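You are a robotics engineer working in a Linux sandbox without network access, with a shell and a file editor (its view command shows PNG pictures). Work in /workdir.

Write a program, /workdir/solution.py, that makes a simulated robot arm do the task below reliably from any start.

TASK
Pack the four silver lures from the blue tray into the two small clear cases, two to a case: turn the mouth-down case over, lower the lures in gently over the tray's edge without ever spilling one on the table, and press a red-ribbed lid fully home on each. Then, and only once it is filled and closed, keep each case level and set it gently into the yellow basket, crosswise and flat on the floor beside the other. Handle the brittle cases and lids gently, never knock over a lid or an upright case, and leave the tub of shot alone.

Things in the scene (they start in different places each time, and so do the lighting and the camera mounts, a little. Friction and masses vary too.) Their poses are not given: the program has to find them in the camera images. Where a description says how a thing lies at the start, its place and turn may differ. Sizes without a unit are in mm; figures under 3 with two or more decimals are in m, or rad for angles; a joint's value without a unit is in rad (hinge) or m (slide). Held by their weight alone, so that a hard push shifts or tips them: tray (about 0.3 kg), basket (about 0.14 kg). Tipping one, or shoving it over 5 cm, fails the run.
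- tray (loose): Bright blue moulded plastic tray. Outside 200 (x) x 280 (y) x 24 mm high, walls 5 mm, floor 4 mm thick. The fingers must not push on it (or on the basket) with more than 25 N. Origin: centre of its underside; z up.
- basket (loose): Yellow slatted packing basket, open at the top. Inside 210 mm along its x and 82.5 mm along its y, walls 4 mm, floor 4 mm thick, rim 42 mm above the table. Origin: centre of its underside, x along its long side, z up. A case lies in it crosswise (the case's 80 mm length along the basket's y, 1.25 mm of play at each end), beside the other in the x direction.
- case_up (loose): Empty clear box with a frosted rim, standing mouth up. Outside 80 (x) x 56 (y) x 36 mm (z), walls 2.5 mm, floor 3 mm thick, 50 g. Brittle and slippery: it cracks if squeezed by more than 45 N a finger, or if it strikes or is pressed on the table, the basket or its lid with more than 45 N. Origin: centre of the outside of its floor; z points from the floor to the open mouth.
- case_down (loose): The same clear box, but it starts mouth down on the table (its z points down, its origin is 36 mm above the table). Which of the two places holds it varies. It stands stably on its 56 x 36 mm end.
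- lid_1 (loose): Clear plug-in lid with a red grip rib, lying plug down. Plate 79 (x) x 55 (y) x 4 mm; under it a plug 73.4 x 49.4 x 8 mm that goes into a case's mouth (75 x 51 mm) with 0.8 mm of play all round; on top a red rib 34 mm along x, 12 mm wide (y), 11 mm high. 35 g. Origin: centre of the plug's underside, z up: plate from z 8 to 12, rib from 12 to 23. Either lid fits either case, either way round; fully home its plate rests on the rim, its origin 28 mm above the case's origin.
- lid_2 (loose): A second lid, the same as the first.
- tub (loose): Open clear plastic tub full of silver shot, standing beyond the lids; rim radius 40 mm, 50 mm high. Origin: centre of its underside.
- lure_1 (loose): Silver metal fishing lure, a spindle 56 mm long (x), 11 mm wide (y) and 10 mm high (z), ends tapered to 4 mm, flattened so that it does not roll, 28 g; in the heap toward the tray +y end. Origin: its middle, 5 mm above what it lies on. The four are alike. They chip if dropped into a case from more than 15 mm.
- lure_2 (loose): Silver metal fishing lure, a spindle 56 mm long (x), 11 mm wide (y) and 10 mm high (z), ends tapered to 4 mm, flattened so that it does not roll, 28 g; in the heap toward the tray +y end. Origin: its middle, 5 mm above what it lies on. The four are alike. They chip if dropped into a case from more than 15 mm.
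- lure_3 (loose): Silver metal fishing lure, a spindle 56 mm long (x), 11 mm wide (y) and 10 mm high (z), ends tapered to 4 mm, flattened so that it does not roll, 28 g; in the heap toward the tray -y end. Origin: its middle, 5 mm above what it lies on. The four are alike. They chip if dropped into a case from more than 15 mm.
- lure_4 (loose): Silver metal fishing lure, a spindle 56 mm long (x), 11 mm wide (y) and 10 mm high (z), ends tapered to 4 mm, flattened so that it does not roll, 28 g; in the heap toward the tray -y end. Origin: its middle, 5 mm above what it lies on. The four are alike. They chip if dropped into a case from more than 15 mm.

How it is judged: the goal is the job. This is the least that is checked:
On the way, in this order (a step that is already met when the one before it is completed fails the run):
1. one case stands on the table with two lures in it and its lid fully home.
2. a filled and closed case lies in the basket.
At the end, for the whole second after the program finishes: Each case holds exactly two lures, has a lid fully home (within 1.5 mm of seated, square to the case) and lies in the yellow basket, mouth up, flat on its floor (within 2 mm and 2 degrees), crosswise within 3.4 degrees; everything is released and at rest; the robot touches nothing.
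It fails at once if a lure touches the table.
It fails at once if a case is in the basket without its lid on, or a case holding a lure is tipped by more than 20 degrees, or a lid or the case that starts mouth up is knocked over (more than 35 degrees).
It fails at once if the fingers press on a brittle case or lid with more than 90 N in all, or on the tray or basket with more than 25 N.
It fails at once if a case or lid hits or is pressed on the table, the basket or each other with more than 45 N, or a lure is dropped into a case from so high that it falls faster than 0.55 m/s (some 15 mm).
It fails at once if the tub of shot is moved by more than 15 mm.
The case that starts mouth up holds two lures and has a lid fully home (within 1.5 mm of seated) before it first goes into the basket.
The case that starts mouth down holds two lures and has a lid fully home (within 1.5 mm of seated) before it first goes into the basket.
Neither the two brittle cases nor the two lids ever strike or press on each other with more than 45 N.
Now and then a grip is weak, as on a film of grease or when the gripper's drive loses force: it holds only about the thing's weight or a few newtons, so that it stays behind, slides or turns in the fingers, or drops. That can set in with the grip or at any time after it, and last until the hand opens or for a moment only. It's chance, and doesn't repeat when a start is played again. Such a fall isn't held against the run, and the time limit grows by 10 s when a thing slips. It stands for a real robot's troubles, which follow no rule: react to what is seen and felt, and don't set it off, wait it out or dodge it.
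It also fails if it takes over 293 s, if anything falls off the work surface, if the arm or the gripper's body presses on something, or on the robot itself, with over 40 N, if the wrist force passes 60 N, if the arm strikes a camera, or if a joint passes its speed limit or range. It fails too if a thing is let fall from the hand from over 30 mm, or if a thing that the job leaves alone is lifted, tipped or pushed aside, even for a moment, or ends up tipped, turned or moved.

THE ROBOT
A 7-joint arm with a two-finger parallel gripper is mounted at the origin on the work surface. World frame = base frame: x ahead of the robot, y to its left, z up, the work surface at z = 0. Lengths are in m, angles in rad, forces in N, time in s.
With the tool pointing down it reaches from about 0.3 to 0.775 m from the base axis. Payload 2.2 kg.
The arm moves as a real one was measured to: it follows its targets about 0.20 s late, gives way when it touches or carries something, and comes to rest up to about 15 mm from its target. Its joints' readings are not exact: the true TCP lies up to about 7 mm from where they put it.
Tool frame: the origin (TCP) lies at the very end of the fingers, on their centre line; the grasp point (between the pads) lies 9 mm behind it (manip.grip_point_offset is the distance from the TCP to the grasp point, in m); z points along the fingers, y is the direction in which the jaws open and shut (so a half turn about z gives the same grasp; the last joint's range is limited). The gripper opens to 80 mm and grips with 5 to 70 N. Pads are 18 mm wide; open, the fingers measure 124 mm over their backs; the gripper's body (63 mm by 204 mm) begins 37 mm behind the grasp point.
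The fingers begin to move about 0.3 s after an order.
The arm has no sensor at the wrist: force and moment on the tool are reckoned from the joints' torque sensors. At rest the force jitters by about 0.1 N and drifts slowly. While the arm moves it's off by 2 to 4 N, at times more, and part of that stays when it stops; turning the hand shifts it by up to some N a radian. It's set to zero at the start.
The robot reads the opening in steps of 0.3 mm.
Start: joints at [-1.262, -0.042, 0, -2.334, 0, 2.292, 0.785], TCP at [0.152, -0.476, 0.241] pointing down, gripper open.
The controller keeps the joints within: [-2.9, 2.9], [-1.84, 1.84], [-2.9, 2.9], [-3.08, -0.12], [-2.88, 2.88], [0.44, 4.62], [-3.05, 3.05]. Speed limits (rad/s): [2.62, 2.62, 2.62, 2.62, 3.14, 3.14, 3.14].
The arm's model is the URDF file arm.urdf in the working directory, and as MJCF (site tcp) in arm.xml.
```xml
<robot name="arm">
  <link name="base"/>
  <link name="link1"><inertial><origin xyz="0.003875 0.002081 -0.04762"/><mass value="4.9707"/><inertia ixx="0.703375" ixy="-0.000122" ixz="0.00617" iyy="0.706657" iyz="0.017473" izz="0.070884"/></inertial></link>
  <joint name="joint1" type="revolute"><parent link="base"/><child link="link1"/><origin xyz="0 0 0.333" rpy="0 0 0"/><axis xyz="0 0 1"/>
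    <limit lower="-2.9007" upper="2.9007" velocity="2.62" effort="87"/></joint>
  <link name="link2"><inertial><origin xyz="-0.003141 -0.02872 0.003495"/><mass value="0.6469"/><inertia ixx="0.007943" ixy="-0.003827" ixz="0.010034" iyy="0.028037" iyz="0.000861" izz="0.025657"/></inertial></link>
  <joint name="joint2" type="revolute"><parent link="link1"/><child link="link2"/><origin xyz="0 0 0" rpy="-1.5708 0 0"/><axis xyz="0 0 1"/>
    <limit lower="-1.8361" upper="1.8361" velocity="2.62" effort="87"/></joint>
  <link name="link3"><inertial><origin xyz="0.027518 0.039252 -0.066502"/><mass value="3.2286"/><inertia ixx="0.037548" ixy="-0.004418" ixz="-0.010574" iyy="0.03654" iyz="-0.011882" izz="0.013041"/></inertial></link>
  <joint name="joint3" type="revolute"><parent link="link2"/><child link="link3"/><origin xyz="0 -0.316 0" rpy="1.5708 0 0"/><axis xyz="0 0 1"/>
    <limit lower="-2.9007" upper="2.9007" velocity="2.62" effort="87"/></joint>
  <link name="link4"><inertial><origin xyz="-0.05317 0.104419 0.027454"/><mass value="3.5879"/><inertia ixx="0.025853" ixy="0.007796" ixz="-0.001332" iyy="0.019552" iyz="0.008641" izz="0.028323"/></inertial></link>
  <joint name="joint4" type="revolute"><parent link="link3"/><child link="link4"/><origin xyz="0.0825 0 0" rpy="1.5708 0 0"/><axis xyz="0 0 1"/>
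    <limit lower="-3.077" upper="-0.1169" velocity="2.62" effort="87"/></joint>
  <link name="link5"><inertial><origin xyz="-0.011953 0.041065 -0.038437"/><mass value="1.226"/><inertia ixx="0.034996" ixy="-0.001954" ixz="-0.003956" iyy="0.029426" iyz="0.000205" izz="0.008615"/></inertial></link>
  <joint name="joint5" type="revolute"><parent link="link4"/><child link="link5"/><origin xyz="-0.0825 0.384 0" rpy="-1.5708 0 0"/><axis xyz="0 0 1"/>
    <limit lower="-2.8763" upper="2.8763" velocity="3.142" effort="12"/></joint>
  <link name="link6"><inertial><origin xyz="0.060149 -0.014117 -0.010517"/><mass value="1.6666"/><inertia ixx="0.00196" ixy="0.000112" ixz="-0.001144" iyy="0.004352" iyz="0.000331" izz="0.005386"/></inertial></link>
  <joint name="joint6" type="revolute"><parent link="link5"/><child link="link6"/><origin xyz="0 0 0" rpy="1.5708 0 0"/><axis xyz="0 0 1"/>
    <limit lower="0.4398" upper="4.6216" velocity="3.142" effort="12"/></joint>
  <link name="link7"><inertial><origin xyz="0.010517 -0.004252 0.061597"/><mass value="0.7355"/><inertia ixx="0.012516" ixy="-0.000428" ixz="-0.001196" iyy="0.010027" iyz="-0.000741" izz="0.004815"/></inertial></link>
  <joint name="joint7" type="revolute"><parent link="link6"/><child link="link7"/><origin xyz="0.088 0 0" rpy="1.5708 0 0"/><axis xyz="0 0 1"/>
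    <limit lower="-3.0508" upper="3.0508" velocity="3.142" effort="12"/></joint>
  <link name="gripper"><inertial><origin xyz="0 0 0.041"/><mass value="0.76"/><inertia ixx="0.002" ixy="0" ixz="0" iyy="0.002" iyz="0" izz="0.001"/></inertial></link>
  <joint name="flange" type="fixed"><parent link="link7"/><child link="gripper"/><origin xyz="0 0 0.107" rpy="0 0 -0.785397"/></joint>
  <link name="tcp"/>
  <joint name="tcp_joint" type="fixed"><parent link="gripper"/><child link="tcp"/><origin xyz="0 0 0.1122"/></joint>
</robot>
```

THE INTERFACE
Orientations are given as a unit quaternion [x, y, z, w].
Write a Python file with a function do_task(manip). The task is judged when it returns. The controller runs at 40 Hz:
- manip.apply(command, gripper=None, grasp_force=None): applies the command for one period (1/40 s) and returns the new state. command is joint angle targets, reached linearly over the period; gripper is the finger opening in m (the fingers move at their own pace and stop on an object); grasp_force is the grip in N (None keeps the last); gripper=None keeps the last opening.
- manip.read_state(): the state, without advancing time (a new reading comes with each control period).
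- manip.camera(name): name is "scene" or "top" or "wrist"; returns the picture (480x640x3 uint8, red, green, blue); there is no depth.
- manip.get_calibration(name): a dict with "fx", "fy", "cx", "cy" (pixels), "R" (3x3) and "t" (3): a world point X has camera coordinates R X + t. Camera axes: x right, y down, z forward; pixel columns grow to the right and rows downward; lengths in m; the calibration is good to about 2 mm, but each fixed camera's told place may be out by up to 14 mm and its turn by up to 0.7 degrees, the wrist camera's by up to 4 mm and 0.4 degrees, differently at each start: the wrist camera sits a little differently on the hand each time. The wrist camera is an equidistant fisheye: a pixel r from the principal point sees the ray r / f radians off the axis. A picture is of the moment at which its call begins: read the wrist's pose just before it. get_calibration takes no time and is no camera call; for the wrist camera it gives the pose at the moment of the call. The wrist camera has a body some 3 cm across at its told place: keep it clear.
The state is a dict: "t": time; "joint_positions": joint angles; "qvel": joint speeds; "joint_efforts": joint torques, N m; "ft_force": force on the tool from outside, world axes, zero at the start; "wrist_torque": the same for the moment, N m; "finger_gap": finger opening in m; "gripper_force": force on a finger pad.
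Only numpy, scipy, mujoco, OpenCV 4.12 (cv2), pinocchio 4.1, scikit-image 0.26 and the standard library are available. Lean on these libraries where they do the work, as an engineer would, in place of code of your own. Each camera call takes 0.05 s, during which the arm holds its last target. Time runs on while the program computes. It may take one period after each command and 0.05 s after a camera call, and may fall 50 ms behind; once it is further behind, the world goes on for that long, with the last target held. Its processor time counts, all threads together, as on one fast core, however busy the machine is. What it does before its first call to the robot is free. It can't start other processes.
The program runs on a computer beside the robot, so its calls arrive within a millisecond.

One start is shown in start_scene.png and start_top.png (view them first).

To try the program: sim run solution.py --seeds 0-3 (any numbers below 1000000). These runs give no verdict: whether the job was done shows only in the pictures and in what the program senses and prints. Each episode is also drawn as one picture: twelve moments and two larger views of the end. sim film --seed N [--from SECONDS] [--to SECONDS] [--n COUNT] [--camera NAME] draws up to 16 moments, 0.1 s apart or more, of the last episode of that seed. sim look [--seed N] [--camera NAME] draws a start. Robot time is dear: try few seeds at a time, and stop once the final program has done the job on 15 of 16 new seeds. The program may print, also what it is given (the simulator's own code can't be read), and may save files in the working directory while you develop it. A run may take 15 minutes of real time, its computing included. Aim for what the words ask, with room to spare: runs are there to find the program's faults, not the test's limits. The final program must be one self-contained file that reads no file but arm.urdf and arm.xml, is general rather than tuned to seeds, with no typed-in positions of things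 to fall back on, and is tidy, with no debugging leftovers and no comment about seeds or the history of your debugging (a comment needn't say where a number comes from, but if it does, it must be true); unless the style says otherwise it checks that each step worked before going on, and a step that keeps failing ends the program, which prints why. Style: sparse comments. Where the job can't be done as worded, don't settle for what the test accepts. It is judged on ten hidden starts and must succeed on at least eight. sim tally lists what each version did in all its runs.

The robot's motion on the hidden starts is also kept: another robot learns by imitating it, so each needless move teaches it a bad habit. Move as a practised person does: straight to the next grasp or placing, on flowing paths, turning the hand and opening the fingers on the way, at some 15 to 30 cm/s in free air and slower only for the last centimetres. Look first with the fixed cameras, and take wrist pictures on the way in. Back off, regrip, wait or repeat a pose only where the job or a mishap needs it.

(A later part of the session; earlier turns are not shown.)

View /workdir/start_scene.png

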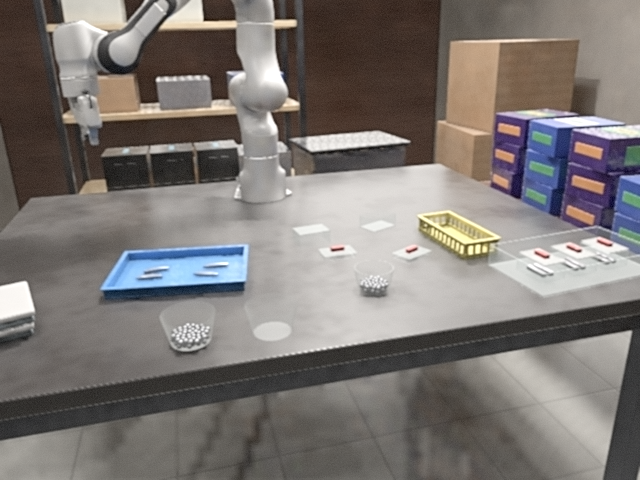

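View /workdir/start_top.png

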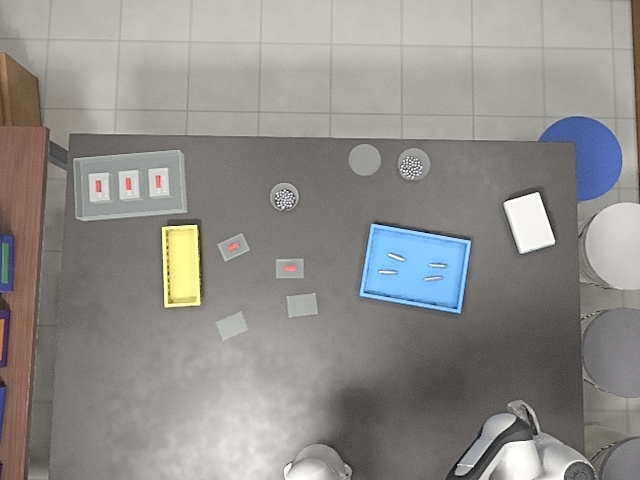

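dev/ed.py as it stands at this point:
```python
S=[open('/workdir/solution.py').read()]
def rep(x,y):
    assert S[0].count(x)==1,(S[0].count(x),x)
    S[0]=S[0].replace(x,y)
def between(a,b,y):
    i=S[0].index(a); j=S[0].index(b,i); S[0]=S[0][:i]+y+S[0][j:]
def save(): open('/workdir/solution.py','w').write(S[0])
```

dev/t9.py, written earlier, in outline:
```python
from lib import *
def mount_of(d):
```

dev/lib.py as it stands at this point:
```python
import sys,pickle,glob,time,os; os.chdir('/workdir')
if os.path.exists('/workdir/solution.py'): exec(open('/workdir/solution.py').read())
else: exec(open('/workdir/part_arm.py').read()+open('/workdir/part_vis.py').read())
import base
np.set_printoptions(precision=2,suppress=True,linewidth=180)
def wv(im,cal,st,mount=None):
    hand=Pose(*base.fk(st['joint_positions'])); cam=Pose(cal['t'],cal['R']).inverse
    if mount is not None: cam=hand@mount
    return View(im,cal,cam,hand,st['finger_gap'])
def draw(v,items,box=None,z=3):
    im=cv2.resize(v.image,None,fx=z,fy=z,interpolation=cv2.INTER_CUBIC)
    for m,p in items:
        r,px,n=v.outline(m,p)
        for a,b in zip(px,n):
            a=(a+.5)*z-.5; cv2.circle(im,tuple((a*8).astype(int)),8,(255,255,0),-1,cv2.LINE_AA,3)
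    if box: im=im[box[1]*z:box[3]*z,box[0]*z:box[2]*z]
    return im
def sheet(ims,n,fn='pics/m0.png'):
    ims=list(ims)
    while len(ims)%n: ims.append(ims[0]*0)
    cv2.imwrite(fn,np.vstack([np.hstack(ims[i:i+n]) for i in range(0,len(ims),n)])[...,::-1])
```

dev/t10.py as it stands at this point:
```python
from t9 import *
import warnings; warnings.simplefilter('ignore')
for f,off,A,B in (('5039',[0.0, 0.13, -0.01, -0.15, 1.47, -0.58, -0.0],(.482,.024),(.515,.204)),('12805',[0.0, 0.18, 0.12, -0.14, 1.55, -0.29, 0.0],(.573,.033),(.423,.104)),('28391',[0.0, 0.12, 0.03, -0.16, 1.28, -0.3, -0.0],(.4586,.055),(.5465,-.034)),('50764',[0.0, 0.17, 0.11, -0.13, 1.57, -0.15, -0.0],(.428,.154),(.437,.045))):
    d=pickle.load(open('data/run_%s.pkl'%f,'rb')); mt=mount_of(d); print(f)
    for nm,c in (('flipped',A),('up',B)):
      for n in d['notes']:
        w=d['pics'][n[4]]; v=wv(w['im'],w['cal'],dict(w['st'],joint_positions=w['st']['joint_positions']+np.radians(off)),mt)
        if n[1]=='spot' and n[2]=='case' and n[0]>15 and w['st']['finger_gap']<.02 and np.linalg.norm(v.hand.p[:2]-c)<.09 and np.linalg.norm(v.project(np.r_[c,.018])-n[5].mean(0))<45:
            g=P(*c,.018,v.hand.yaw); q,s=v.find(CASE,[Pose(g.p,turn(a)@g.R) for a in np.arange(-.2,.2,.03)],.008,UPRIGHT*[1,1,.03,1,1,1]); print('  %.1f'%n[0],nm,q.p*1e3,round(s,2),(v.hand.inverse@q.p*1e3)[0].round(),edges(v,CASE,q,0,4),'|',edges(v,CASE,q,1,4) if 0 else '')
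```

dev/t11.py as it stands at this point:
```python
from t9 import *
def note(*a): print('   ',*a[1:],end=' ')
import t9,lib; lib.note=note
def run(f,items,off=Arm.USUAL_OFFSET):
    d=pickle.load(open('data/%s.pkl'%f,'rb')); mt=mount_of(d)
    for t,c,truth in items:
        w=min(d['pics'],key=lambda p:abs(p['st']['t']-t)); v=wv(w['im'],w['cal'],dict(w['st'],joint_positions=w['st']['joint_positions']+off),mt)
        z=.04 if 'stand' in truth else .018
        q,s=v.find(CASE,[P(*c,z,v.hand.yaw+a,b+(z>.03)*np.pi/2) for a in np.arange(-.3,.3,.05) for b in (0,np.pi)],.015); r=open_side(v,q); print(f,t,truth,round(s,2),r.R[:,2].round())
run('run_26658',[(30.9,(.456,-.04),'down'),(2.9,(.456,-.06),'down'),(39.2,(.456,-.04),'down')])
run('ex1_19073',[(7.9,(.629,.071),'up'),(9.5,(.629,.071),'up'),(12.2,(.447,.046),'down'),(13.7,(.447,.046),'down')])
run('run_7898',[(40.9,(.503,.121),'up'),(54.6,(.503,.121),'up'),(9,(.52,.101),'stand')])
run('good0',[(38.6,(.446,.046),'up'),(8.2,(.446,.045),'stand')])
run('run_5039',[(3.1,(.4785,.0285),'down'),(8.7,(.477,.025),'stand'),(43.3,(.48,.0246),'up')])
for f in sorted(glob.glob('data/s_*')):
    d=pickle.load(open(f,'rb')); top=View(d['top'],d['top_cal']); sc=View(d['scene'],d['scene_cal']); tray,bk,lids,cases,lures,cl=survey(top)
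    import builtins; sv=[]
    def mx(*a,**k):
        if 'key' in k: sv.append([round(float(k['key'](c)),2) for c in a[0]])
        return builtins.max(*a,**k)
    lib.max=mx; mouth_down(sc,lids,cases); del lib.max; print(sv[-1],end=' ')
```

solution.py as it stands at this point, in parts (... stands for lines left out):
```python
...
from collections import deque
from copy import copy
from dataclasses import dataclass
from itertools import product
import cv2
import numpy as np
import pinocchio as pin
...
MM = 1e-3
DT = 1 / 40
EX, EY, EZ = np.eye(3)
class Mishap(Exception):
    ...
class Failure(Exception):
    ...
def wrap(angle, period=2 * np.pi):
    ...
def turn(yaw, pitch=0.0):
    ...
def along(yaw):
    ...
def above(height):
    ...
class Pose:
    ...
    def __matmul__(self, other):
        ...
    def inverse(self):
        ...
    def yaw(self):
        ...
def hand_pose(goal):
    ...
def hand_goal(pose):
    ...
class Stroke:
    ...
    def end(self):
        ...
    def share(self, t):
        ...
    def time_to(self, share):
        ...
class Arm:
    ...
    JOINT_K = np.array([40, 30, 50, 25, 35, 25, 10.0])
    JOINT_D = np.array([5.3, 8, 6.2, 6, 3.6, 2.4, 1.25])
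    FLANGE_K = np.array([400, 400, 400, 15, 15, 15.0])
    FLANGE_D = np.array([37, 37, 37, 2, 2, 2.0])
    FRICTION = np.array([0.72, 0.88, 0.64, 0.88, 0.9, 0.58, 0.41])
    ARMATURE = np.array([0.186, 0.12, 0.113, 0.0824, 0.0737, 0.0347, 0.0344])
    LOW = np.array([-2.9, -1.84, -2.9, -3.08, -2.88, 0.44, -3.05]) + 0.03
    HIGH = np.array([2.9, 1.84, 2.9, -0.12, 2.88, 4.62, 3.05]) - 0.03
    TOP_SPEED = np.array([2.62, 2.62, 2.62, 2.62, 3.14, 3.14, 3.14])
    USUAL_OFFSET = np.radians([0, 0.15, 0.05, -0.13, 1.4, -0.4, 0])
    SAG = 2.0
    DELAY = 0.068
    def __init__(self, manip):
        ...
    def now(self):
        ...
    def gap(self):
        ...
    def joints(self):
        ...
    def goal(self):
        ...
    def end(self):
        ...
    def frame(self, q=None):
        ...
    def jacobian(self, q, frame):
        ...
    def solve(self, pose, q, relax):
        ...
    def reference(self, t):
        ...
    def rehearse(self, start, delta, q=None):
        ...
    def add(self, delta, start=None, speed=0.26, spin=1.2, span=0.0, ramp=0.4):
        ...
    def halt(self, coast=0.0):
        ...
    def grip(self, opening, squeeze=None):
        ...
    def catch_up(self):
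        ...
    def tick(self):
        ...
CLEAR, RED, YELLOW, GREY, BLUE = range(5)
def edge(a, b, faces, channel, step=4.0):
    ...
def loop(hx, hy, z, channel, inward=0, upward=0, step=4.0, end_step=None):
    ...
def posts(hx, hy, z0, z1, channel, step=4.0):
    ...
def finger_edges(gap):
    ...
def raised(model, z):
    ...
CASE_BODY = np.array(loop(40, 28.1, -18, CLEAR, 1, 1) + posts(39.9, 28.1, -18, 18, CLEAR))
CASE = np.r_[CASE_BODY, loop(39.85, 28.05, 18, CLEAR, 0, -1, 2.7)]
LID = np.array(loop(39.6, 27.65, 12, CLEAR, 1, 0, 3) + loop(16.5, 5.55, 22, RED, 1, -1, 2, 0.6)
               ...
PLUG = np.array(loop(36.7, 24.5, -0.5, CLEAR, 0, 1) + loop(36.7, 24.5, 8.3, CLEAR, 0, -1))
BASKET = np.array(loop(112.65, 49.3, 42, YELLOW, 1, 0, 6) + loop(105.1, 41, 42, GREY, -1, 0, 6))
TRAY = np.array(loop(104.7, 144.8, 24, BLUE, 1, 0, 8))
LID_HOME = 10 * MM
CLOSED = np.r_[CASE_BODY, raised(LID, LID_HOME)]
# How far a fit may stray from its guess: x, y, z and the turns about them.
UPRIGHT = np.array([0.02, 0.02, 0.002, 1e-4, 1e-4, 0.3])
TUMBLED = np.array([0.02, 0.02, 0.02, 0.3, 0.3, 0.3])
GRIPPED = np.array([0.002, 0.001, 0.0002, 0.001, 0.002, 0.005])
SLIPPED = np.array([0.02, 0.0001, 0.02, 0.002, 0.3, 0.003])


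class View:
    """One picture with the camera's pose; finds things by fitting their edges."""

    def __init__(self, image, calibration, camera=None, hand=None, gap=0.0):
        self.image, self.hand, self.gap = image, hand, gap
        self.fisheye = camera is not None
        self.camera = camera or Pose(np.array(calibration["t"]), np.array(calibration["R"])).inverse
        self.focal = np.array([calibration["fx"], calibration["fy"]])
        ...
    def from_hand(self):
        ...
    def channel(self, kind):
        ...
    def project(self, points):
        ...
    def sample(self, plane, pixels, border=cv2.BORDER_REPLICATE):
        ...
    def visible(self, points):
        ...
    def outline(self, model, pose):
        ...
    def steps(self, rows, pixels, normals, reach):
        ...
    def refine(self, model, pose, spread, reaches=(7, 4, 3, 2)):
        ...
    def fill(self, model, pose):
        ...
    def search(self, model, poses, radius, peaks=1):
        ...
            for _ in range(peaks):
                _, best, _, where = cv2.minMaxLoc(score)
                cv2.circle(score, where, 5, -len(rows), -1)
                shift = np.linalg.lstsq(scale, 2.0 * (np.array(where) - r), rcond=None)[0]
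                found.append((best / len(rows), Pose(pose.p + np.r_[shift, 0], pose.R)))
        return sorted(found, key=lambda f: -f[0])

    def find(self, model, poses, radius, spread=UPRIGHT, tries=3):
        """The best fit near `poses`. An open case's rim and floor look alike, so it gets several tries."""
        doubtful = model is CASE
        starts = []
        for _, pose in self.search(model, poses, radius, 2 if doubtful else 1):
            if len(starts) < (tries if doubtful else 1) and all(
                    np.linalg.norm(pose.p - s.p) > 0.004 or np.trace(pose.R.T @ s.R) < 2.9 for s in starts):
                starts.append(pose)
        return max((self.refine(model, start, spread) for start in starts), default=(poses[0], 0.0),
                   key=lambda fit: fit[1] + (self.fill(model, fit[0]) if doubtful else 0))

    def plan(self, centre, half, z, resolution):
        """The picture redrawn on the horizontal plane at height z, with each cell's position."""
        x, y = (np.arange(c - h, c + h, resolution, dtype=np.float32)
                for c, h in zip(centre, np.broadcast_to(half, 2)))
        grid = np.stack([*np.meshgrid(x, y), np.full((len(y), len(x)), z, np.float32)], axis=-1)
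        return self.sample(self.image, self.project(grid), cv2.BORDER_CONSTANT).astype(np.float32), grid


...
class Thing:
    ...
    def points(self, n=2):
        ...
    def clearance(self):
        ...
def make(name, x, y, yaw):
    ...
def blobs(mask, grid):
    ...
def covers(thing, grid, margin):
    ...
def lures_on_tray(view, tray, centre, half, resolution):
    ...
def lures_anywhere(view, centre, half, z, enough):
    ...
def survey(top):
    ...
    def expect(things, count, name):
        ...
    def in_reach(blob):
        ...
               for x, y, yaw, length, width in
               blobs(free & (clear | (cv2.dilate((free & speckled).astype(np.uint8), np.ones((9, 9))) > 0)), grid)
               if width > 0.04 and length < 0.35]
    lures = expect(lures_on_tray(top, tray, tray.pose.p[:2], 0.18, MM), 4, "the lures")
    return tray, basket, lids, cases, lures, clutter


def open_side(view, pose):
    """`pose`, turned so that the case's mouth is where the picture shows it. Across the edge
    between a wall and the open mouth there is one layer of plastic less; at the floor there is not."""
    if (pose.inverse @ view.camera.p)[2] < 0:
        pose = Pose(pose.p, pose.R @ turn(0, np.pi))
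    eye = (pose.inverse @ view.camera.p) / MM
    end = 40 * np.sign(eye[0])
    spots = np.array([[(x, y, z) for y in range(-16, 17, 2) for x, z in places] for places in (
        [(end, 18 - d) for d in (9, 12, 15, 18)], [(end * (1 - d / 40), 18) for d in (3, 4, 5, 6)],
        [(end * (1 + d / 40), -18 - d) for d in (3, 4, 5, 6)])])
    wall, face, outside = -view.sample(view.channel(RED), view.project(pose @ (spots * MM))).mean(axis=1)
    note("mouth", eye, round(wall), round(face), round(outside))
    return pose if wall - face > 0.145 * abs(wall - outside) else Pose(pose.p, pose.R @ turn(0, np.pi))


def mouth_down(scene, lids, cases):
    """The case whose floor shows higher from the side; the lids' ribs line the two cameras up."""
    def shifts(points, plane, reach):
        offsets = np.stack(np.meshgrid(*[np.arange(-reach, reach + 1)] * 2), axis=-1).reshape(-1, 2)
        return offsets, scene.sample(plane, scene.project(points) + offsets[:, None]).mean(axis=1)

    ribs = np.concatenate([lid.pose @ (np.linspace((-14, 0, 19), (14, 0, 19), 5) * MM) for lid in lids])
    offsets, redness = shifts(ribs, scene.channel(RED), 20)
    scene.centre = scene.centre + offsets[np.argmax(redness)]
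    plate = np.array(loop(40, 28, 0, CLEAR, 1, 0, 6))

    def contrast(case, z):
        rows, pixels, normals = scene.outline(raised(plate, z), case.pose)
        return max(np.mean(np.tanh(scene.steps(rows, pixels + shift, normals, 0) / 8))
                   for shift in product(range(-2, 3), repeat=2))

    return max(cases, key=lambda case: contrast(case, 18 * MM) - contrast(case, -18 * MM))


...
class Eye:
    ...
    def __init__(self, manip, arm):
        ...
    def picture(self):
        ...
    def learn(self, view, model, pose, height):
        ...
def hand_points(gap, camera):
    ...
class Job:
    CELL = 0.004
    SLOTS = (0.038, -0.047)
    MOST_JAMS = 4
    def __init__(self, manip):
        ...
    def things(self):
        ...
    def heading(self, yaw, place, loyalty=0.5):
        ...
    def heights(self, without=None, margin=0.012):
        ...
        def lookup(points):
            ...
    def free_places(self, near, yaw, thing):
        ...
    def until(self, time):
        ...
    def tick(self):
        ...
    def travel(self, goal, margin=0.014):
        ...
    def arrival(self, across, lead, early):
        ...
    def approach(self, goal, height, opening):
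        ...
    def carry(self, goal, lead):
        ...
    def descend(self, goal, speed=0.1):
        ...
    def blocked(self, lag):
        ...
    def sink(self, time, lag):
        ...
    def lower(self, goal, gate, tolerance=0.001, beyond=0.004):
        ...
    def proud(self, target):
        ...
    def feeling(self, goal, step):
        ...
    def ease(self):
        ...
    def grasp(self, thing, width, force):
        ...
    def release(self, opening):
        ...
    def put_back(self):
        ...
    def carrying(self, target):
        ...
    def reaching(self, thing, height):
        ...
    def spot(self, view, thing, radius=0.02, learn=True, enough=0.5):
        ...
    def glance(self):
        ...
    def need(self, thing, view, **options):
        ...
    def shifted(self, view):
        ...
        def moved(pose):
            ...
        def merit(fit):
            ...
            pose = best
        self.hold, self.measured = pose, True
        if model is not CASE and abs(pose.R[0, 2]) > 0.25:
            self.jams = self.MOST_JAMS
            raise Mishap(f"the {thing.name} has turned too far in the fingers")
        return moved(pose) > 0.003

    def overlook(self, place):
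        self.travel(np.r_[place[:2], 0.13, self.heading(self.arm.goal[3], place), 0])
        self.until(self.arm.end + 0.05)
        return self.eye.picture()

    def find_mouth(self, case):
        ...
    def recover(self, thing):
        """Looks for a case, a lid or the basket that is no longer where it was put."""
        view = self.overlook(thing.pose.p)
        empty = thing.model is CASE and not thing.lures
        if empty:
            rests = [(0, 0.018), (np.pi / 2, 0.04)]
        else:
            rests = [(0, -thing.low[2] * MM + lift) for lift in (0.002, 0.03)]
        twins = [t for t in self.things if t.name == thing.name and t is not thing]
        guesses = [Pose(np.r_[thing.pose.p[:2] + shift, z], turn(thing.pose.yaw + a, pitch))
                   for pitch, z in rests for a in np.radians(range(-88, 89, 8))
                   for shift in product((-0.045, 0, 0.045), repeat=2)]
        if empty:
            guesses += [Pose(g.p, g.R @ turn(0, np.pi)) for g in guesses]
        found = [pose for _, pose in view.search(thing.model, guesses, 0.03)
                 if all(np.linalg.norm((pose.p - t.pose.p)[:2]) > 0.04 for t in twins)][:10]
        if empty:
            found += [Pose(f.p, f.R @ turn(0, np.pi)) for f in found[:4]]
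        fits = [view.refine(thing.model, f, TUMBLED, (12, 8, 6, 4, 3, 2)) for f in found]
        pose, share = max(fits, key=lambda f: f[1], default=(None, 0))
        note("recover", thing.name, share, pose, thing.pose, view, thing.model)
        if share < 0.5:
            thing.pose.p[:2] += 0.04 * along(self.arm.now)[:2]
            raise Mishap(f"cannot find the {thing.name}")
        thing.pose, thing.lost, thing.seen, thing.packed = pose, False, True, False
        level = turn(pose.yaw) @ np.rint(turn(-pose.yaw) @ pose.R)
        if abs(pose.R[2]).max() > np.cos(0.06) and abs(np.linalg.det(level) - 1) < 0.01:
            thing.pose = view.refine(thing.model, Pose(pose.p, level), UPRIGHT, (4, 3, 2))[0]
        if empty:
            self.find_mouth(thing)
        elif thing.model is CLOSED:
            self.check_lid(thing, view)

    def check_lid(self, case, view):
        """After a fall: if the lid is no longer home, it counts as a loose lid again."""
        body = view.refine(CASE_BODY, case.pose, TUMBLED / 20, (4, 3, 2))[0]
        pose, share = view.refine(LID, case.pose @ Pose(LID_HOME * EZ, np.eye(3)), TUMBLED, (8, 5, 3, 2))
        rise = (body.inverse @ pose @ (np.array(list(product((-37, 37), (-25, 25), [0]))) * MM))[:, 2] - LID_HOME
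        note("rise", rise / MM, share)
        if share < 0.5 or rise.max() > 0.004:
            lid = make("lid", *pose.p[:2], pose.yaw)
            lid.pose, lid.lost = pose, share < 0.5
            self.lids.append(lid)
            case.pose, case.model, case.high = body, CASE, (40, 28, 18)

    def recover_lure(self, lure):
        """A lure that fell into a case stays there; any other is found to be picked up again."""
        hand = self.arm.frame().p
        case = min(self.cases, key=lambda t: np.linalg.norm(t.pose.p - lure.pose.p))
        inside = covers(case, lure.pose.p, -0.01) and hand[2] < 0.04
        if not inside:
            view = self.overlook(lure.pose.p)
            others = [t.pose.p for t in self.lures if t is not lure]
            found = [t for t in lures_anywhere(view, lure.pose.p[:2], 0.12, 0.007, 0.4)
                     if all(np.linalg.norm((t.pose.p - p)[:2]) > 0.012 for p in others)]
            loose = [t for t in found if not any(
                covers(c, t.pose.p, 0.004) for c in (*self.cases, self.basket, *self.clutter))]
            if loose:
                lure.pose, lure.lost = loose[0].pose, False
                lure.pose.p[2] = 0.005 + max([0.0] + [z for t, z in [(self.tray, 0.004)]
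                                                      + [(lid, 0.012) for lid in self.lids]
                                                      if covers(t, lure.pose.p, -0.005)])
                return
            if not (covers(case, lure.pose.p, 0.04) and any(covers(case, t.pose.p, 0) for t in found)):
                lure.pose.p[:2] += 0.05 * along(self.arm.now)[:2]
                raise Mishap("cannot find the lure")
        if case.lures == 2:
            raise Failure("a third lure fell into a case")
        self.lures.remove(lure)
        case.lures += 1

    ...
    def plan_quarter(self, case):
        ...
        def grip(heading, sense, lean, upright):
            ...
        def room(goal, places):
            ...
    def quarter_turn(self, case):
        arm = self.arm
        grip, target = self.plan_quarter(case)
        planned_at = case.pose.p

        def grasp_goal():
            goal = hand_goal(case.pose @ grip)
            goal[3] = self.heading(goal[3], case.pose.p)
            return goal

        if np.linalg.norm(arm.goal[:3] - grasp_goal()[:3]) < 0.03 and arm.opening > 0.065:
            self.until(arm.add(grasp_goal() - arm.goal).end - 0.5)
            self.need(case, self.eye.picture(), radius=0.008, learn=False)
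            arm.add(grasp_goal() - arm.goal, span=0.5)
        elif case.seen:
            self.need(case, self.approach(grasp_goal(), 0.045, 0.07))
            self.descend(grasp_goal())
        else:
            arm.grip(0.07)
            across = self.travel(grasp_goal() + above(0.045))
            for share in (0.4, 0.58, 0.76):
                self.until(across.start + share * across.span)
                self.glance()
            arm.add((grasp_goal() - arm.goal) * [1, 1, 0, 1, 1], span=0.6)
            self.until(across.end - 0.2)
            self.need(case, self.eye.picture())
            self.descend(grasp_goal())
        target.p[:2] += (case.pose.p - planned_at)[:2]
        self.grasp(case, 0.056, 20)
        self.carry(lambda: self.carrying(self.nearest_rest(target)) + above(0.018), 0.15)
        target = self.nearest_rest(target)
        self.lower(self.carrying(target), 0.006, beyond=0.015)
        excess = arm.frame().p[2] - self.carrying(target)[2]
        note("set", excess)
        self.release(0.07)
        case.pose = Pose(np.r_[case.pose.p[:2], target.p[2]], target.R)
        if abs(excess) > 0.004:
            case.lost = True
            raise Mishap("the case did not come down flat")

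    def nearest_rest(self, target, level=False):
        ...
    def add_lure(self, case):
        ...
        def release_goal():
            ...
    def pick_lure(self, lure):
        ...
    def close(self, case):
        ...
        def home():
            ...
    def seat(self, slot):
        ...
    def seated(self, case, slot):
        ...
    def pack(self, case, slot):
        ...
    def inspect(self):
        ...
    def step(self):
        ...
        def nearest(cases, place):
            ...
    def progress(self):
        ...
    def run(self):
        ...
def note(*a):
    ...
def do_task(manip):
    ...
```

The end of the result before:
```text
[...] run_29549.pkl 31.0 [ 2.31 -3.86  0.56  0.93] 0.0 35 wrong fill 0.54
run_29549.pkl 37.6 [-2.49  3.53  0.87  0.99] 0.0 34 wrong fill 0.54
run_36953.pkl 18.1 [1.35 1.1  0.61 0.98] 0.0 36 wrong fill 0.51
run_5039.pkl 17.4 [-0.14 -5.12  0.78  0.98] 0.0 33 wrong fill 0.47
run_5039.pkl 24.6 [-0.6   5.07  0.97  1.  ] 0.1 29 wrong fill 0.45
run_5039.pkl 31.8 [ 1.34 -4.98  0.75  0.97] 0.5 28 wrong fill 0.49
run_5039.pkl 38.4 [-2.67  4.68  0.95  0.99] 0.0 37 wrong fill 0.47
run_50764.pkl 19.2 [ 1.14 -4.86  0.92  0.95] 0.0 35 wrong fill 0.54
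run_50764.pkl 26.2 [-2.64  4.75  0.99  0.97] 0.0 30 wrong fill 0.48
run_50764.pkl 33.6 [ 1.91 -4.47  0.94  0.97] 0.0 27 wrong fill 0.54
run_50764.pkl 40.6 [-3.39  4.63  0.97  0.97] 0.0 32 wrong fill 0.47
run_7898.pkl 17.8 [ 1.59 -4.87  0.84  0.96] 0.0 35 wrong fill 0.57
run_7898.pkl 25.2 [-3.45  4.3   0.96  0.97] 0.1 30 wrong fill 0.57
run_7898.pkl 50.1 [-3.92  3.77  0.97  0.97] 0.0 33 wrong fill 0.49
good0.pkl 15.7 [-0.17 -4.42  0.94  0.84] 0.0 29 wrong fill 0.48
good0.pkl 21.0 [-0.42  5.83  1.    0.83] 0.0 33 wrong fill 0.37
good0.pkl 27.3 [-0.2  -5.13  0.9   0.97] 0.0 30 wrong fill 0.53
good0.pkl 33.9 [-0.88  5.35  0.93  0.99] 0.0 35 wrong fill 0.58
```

```bash
cd /workdir/dev; python3 - <<'E'
from ed import *
rep("doubtful = model is CASE\n","doubtful = model is CASE and radius > 0.01\n")
between("    def find(self, model","    def plan(self","""    def merit(self, model, fit):
        return (fit[1] + self.fill(model, fit[0])) / 2 if model is CASE else fit[1]

    def find(self, model, poses, radius, spread=UPRIGHT):
        \"\"\"The best fit near `poses`. An open case's rim and floor look alike, so it gets several tries.\"\"\"
        doubtful = model is CASE and radius > 0.01
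        starts = distinct(self.search(model, poses, radius, 2 if doubtful else 1), 3 if doubtful else 1)
        fits = [self.refine(model, start, spread) for start in starts] or [(poses[0], 0.0)]
        if doubtful:
            fits = [(fit[0], self.merit(model, fit)) for fit in fits]
        return max(fits, key=lambda fit: fit[1])

""")
rep('''class View:
''','''def distinct(found, count):
    """The first `count` poses that differ clearly from each other."""
    kept = []
    for _, pose in found:
        if len(kept) < count and all(np.linalg.norm(pose.p - k.p) > 0.004 or np.trace(pose.R.T @ k.R) < 2.9
                                     for k in kept):
            kept.append(pose)
    return kept


class View:
''')
rep('''def open_side(view, pose):''','''def relocate(view, thing, twins):
    """Searches widely for a thing that has moved, preferring fits in which it rests on the table."""
    model, empty = thing.model, thing.model is CASE and not thing.lures
    if empty:
        rests = [(0, 0.018), (np.pi, 0.018), (np.pi / 2, 0.04), (-np.pi / 2, 0.04)]
    else:
        rests = [(0, -thing.low[2] * MM + lift) for lift in (0, 0.03)]
    fits = []
    for pitch, z in rests:
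        guesses = [Pose(np.r_[thing.pose.p[:2] + shift, z], turn(thing.pose.yaw + a, pitch))
                   for a in np.radians(range(-180, 180, 8) if z == 0.04 else range(-88, 89, 8))
                   for shift in product((-0.045, 0, 0.045), repeat=2)]
        found = [f for f in view.search(model, guesses, 0.03)
                 if all(np.linalg.norm((f[1].p - t.pose.p)[:2]) > 0.04 for t in twins)]
        for start in distinct(found, 5):
            resting = view.refine(model, start, UPRIGHT * [1, 1, 0.3, 1, 1, 1], (8, 6, 4, 3, 2))
            tumbled = view.refine(model, start, TUMBLED, (12, 8, 6, 4, 3, 2))
            fits += [(resting[0], view.merit(model, resting)), (tumbled[0], view.merit(model, tumbled) - 0.12)]
    return max(fits, key=lambda fit: fit[1], default=(None, 0.0))


def open_side(view, pose):''')
between("        empty = thing.model is CASE and not thing.lures\n        if empty:\n            rests = [(0, 0.018), (np.pi / 2","        note(\"recover\"","""        pose, share = relocate(view, thing, [t for t in self.things if t.name == thing.name and t is not thing])
""")
between("        level = turn(pose.yaw) @ np.rint","            self.find_mouth(thing)","""        if thing.model is CASE and not thing.lures:
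""")
rep("""        if share < 0.5:
            thing.pose.p[:2]""","""        if share < 0.45:
            thing.pose.p[:2]""")
rep("rests = [(0, 0.018), (np.pi, 0.018), (np.pi / 2, 0.04), (-np.pi / 2, 0.04)]","rests = [(0, 0.018), (np.pi, 0.018), (np.pi / 2, 0.04), (-np.pi / 2, 0.04)]")
rep("for a in np.radians(range(-180, 180, 8) if z == 0.04 else range(-88, 89, 8))\n                   for shift in product((-0.045, 0, 0.045), repeat=2)]","for a in np.radians(range(-88, 89, 8)) for shift in product((-0.045, 0, 0.045), repeat=2)]")
save()
E
cat > t15.py <<'E'
from t9 import *
import lib
ims=[]
def note(*a): print('   ',*a[1:],end=' ')
lib.note=note
for f,t,c,kind in [('11824',14,(.49,.12),'case'),('11824',15.9,(.49,.12),'case'),('36953',18.8,(.52,.21),'case'),('36953',20.7,(.52,.21),'case'),('36953',32.7,(.52,.21),'case'),('36953',34.6,(.52,.21),'case'),('26658',6.5,(.44,-.06),'case'),('15213',42.2,(.5,-.01),'lid'),('15213',49.5,(.6,-.01),'lid'),('15213',66.4,(.53,.33),'closed'),('5039',8.7,(.47,.03),'case'),('7898',9,(.52,.1),'case')]:
    d=pickle.load(open('data/run_%s.pkl'%f,'rb')); mt=mount_of(d); w=min(d['pics'],key=lambda p:abs(p['st']['t']-t))
    v=wv(w['im'],w['cal'],dict(w['st'],joint_positions=w['st']['joint_positions']+Arm.USUAL_OFFSET),mt)
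    th=make('lid' if kind=='lid' else 'case',*c,1.5)
    if kind=='closed': th.model=CLOSED; th.lures=2
    t0=time.time(); q,s=relocate(v,th,[]); 
    if kind=='case': q=open_side(v,q)
    print(f,t,kind,q.p*1e3,q.R[:,2],round(s,2),round(time.time()-t0,1)); ims.append(draw(v,[(th.model,q)],(160,110,580,480),1))
sheet(ims,4)
E
python3 t15.py
```

View /workdir/pics/m0.png

```text
    [ 81.82  19.47 202.94] 3 2 -4 11824 14 case [492.24 109.19  18.06] [-0.  0.  1.] 0.92 2.7
    [ 79.57 -50.33 214.78] 2 1 -4 11824 15.9 case [491.85 109.44  17.99] [0. 0. 1.] 0.79 2.7
    [ 78.11  21.12 205.91] 4 3 -3 36953 18.8 case [525.53 203.98  18.07] [ 0. -0. -1.] 0.89 2.7
    [ 57.87 -73.57 207.77] 2 3 -3 36953 20.7 case [526.09 204.17  17.98] [ 0.  0. -1.] 0.88 2.8
    [ 36.79 -68.68 206.57] 0 3 -3 36953 32.7 case [524.5  202.94  18.04] [ 0.  0. -1.] 1.0 3.2
    [ 96.75 -15.75 202.66] 4 4 -4 36953 34.6 case [524.12 203.03  17.93] [ 0.  0. -1.] 0.94 3.2
    [ 55.89  28.21 206.57] 2 2 -4 26658 6.5 case [458.69 -40.24  18.69] [ 0. -0. -1.] 0.97 1.9
15213 42.2 lid [499.24  -7.25  38.67] [ 0.24 -0.3   0.92] 0.87 0.9
15213 49.5 lid [603.    -9.05   0.23] [0. 0. 1.] 0.99 1.0
15213 66.4 closed [533.79 343.39  40.61] [ 0.01 -0.03  1.  ] 0.5 1.1
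    [ 75.4  149.59  18.24] 10 23 -4 5039 8.7 case [469.36 -17.27  40.  ] [1.   0.04 0.  ] 0.79 2.9
    [ 73.77 144.    18.01] -4 23 -7 7898 9 case [524.29  57.43  40.  ] [0.94 0.34 0.  ] 0.79 2.5
```

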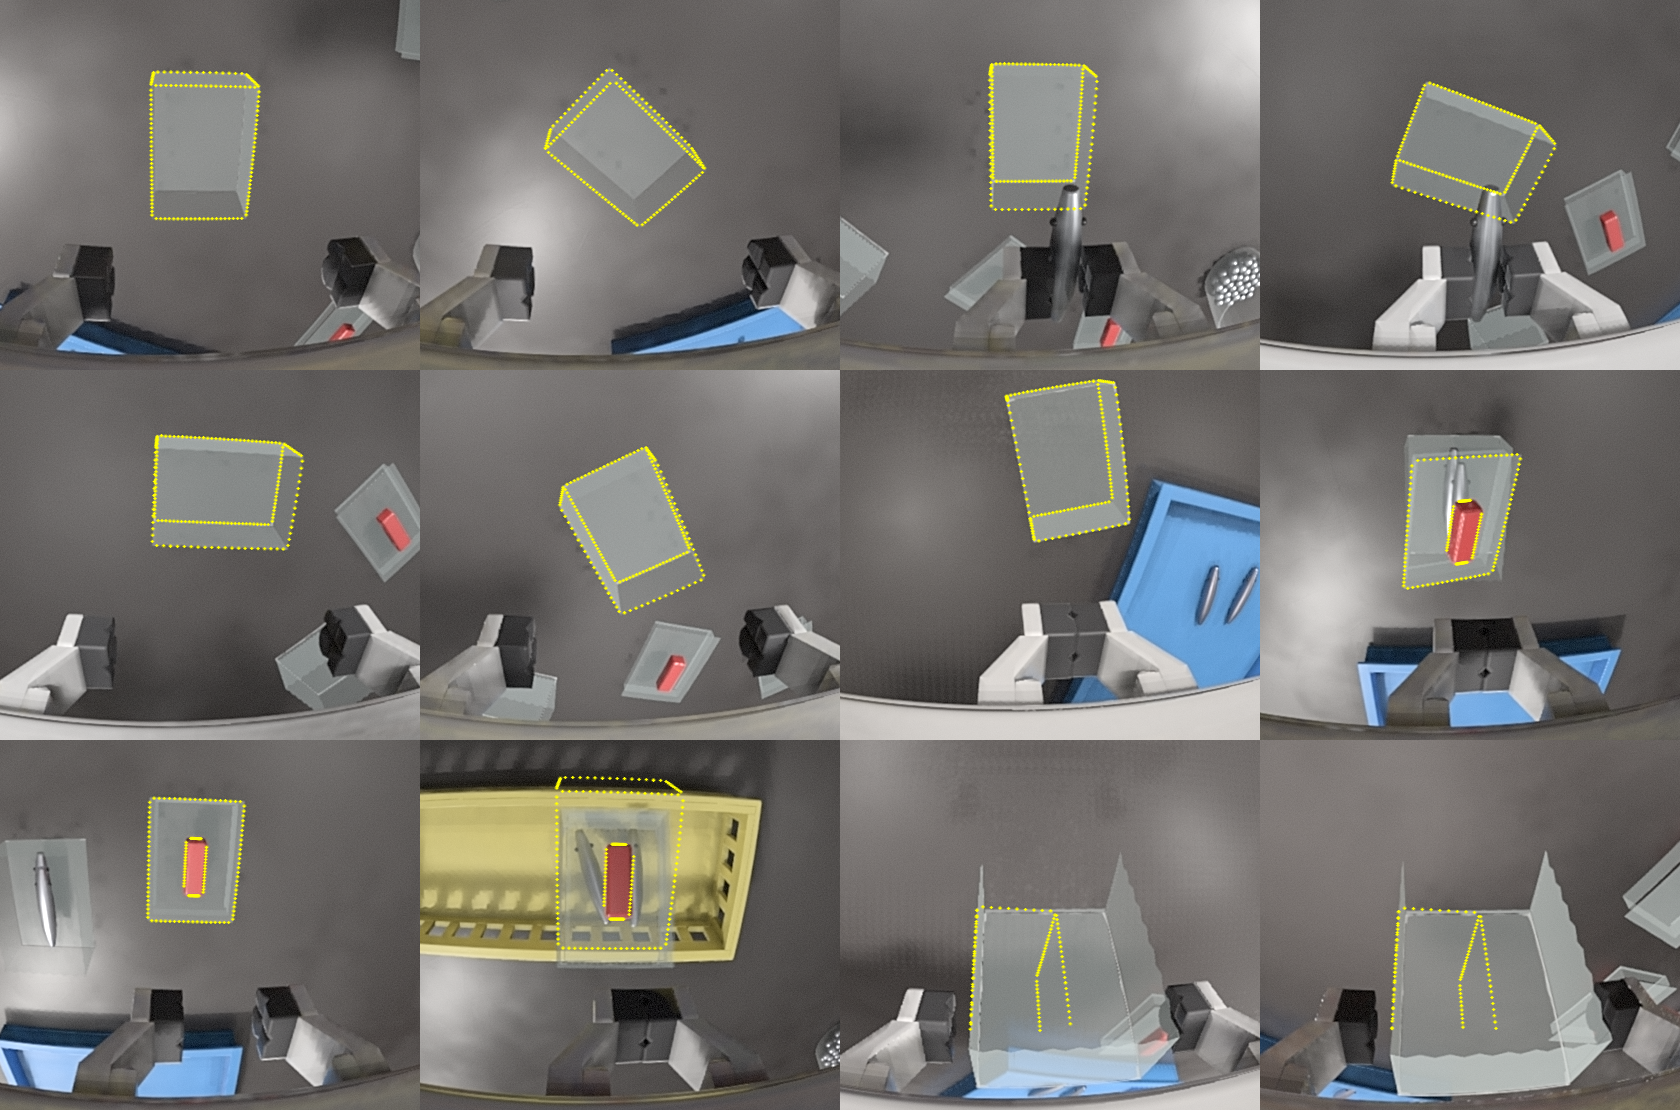

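```bash
cd /workdir/dev; python3 - <<'E'
from ed import *
between("def open_side(view, pose):","def mouth_down(",'''def open_side(view, pose):
    """`pose`, turned so that the case's mouth is where the picture shows it, or None if it does not.
    A line of sight through a wall and the floor is greener than one through a wall and the mouth."""
    eye = (pose.inverse @ view.camera.p) / MM
    tints = []
    for z in (-18, 18):
        spots = np.array(list(product(range(-37, 38, 2), range(-25, 26, 2), [z])), float)
        opposite = spots + (eye - spots) * -2 * z / (eye[2] - z)
        points = pose @ (spots * MM)
        points = points[np.any(abs(opposite[:, :2]) > [42, 30], axis=1) & view.visible(points)]
        if len(points) < 15 or abs(eye[2]) < 45:
            return None
        tints.append(-view.sample(view.channel(RED), view.project(points[None])).mean())
    note("mouth", eye, np.round(tints, 1))
    return pose if tints[0] > tints[1] else Pose(pose.p, pose.R @ turn(0, np.pi))


''')
between("    def overlook(self, place):","    def check_lid(",'''    def overlook(self, thing):
        place = thing.pose.p
        self.travel(np.r_[place[:2], 0.13, self.heading(thing.pose.yaw, place), 0])
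        self.until(self.arm.end + 0.05)
        return self.eye.picture()

    def recover(self, thing):
        """Looks for a case, a lid or the basket that is no longer where it was put."""
        view = self.overlook(thing)
        pose, share = relocate(view, thing, [t for t in self.things if t.name == thing.name and t is not thing])
        note("recover", thing.name, share, pose, thing.pose, view, thing.model)
        if share < 0.45:
            thing.pose.p[:2] += 0.04 * along(self.arm.now)[:2]
            raise Mishap(f"cannot find the {thing.name}")
        thing.pose = pose
        if thing.model is CASE and not thing.lures:
            pose = open_side(view, pose)
            if pose is None:
                raise Mishap("cannot tell which way up the case is")
        thing.pose, thing.lost, thing.seen, thing.packed = pose, False, True, False
        if thing.model is CLOSED:
            self.check_lid(thing, view)

''')
rep("view = self.overlook(lure.pose.p)","view = self.overlook(lure)")
rep("if abs(excess) > 0.004:","if abs(excess) > 0.008:")
save()
E
sed -i "s/if kind=='case': q=open_side(v,q)/if kind=='case': q=open_side(v,q) or Pose(q.p,np.zeros((3,3)))/; s/,('15213',42.2.*\]:$/]:/" t15.py; python3 t15.py
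sed -i 's/r.R\[:,2\].round())/r and r.R[:,2].round())/; /^for f in sorted/,$d' t11.py; python3 t11.py
```

```text
    [ 81.82  19.47 202.94] [3.  0.4] 11824 14 case [492.24 109.19  18.06] [-0.  0.  1.] 0.92 2.9
    [ -79.57  -50.33 -214.78] [-0.5  2.4] 11824 15.9 case [491.85 109.44  17.99] [0. 0. 1.] 0.79 2.9
    [ 78.11  21.12 205.91] [3.8 0.9] 36953 18.8 case [525.53 203.98  18.07] [-0.  0.  1.] 0.89 2.7
    [ -57.87  -73.57 -207.77] [2.3 5.8] 36953 20.7 case [526.09 204.17  17.98] [-0. -0.  1.] 0.88 2.8
    [ 36.79 -68.68 206.57] [5.8 2.9] 36953 32.7 case [524.5  202.94  18.04] [-0. -0.  1.] 1.0 2.9
    [ 96.75 -15.75 202.66] [4.3 1.4] 36953 34.6 case [524.12 203.03  17.93] [-0. -0.  1.] 0.94 2.4
26658 6.5 case [458.69 -40.24  18.69] [0. 0. 0.] 0.97 2.7
run_26658 30.9 down 0.92 None
    [-124.24  -21.96   80.64] [1.8 7.1] run_26658 2.9 down 0.79 [ 0.  0. -1.]
run_26658 39.2 down 0.0 None
    [-80.86 -18.65 200.58] [3.7 1.5] ex1_19073 7.9 up 1.0 [0. 0. 1.]
    [-80.2  -19.01 131.58] [4.  2.3] ex1_19073 9.5 up 1.0 [0. 0. 1.]
    [  86.09  -11.2  -195.2 ] [4.4 2.6] ex1_19073 12.2 down 1.0 [-0. -0. -1.]
    [  82.81  -18.89 -129.99] [4.9 2.5] ex1_19073 13.7 down 0.99 [ 0. -0. -1.]
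    [-71.29 -17.03  96.72] [3.5 2.8] run_7898 40.9 up 0.94 [-0.  0.  1.]
    [-75.93  -8.09 153.65] [  3.5 -36.1] run_7898 54.6 up 0.81 [-0.  0.  1.]
run_7898 9 stand 0.67 None
    [-88.75 -16.62 153.65] [  2.5 -47. ] good0 38.6 up 0.83 [-0.  0.  1.]
    [128.77  -6.42  46.45] [2.2 4.4] good0 8.2 stand 0.99 [-0. -1. -0.]
    [127.4   -5.03 -75.95] [6.8 1.7] run_5039 3.1 down 0.89 [ 0.  0. -1.]
run_5039 8.7 stand 0.66 None
    [-71.54 -11.54 156.7 ] [  5.5 -17.4] run_5039 43.3 up 0.81 [-0. -0.  1.]
```

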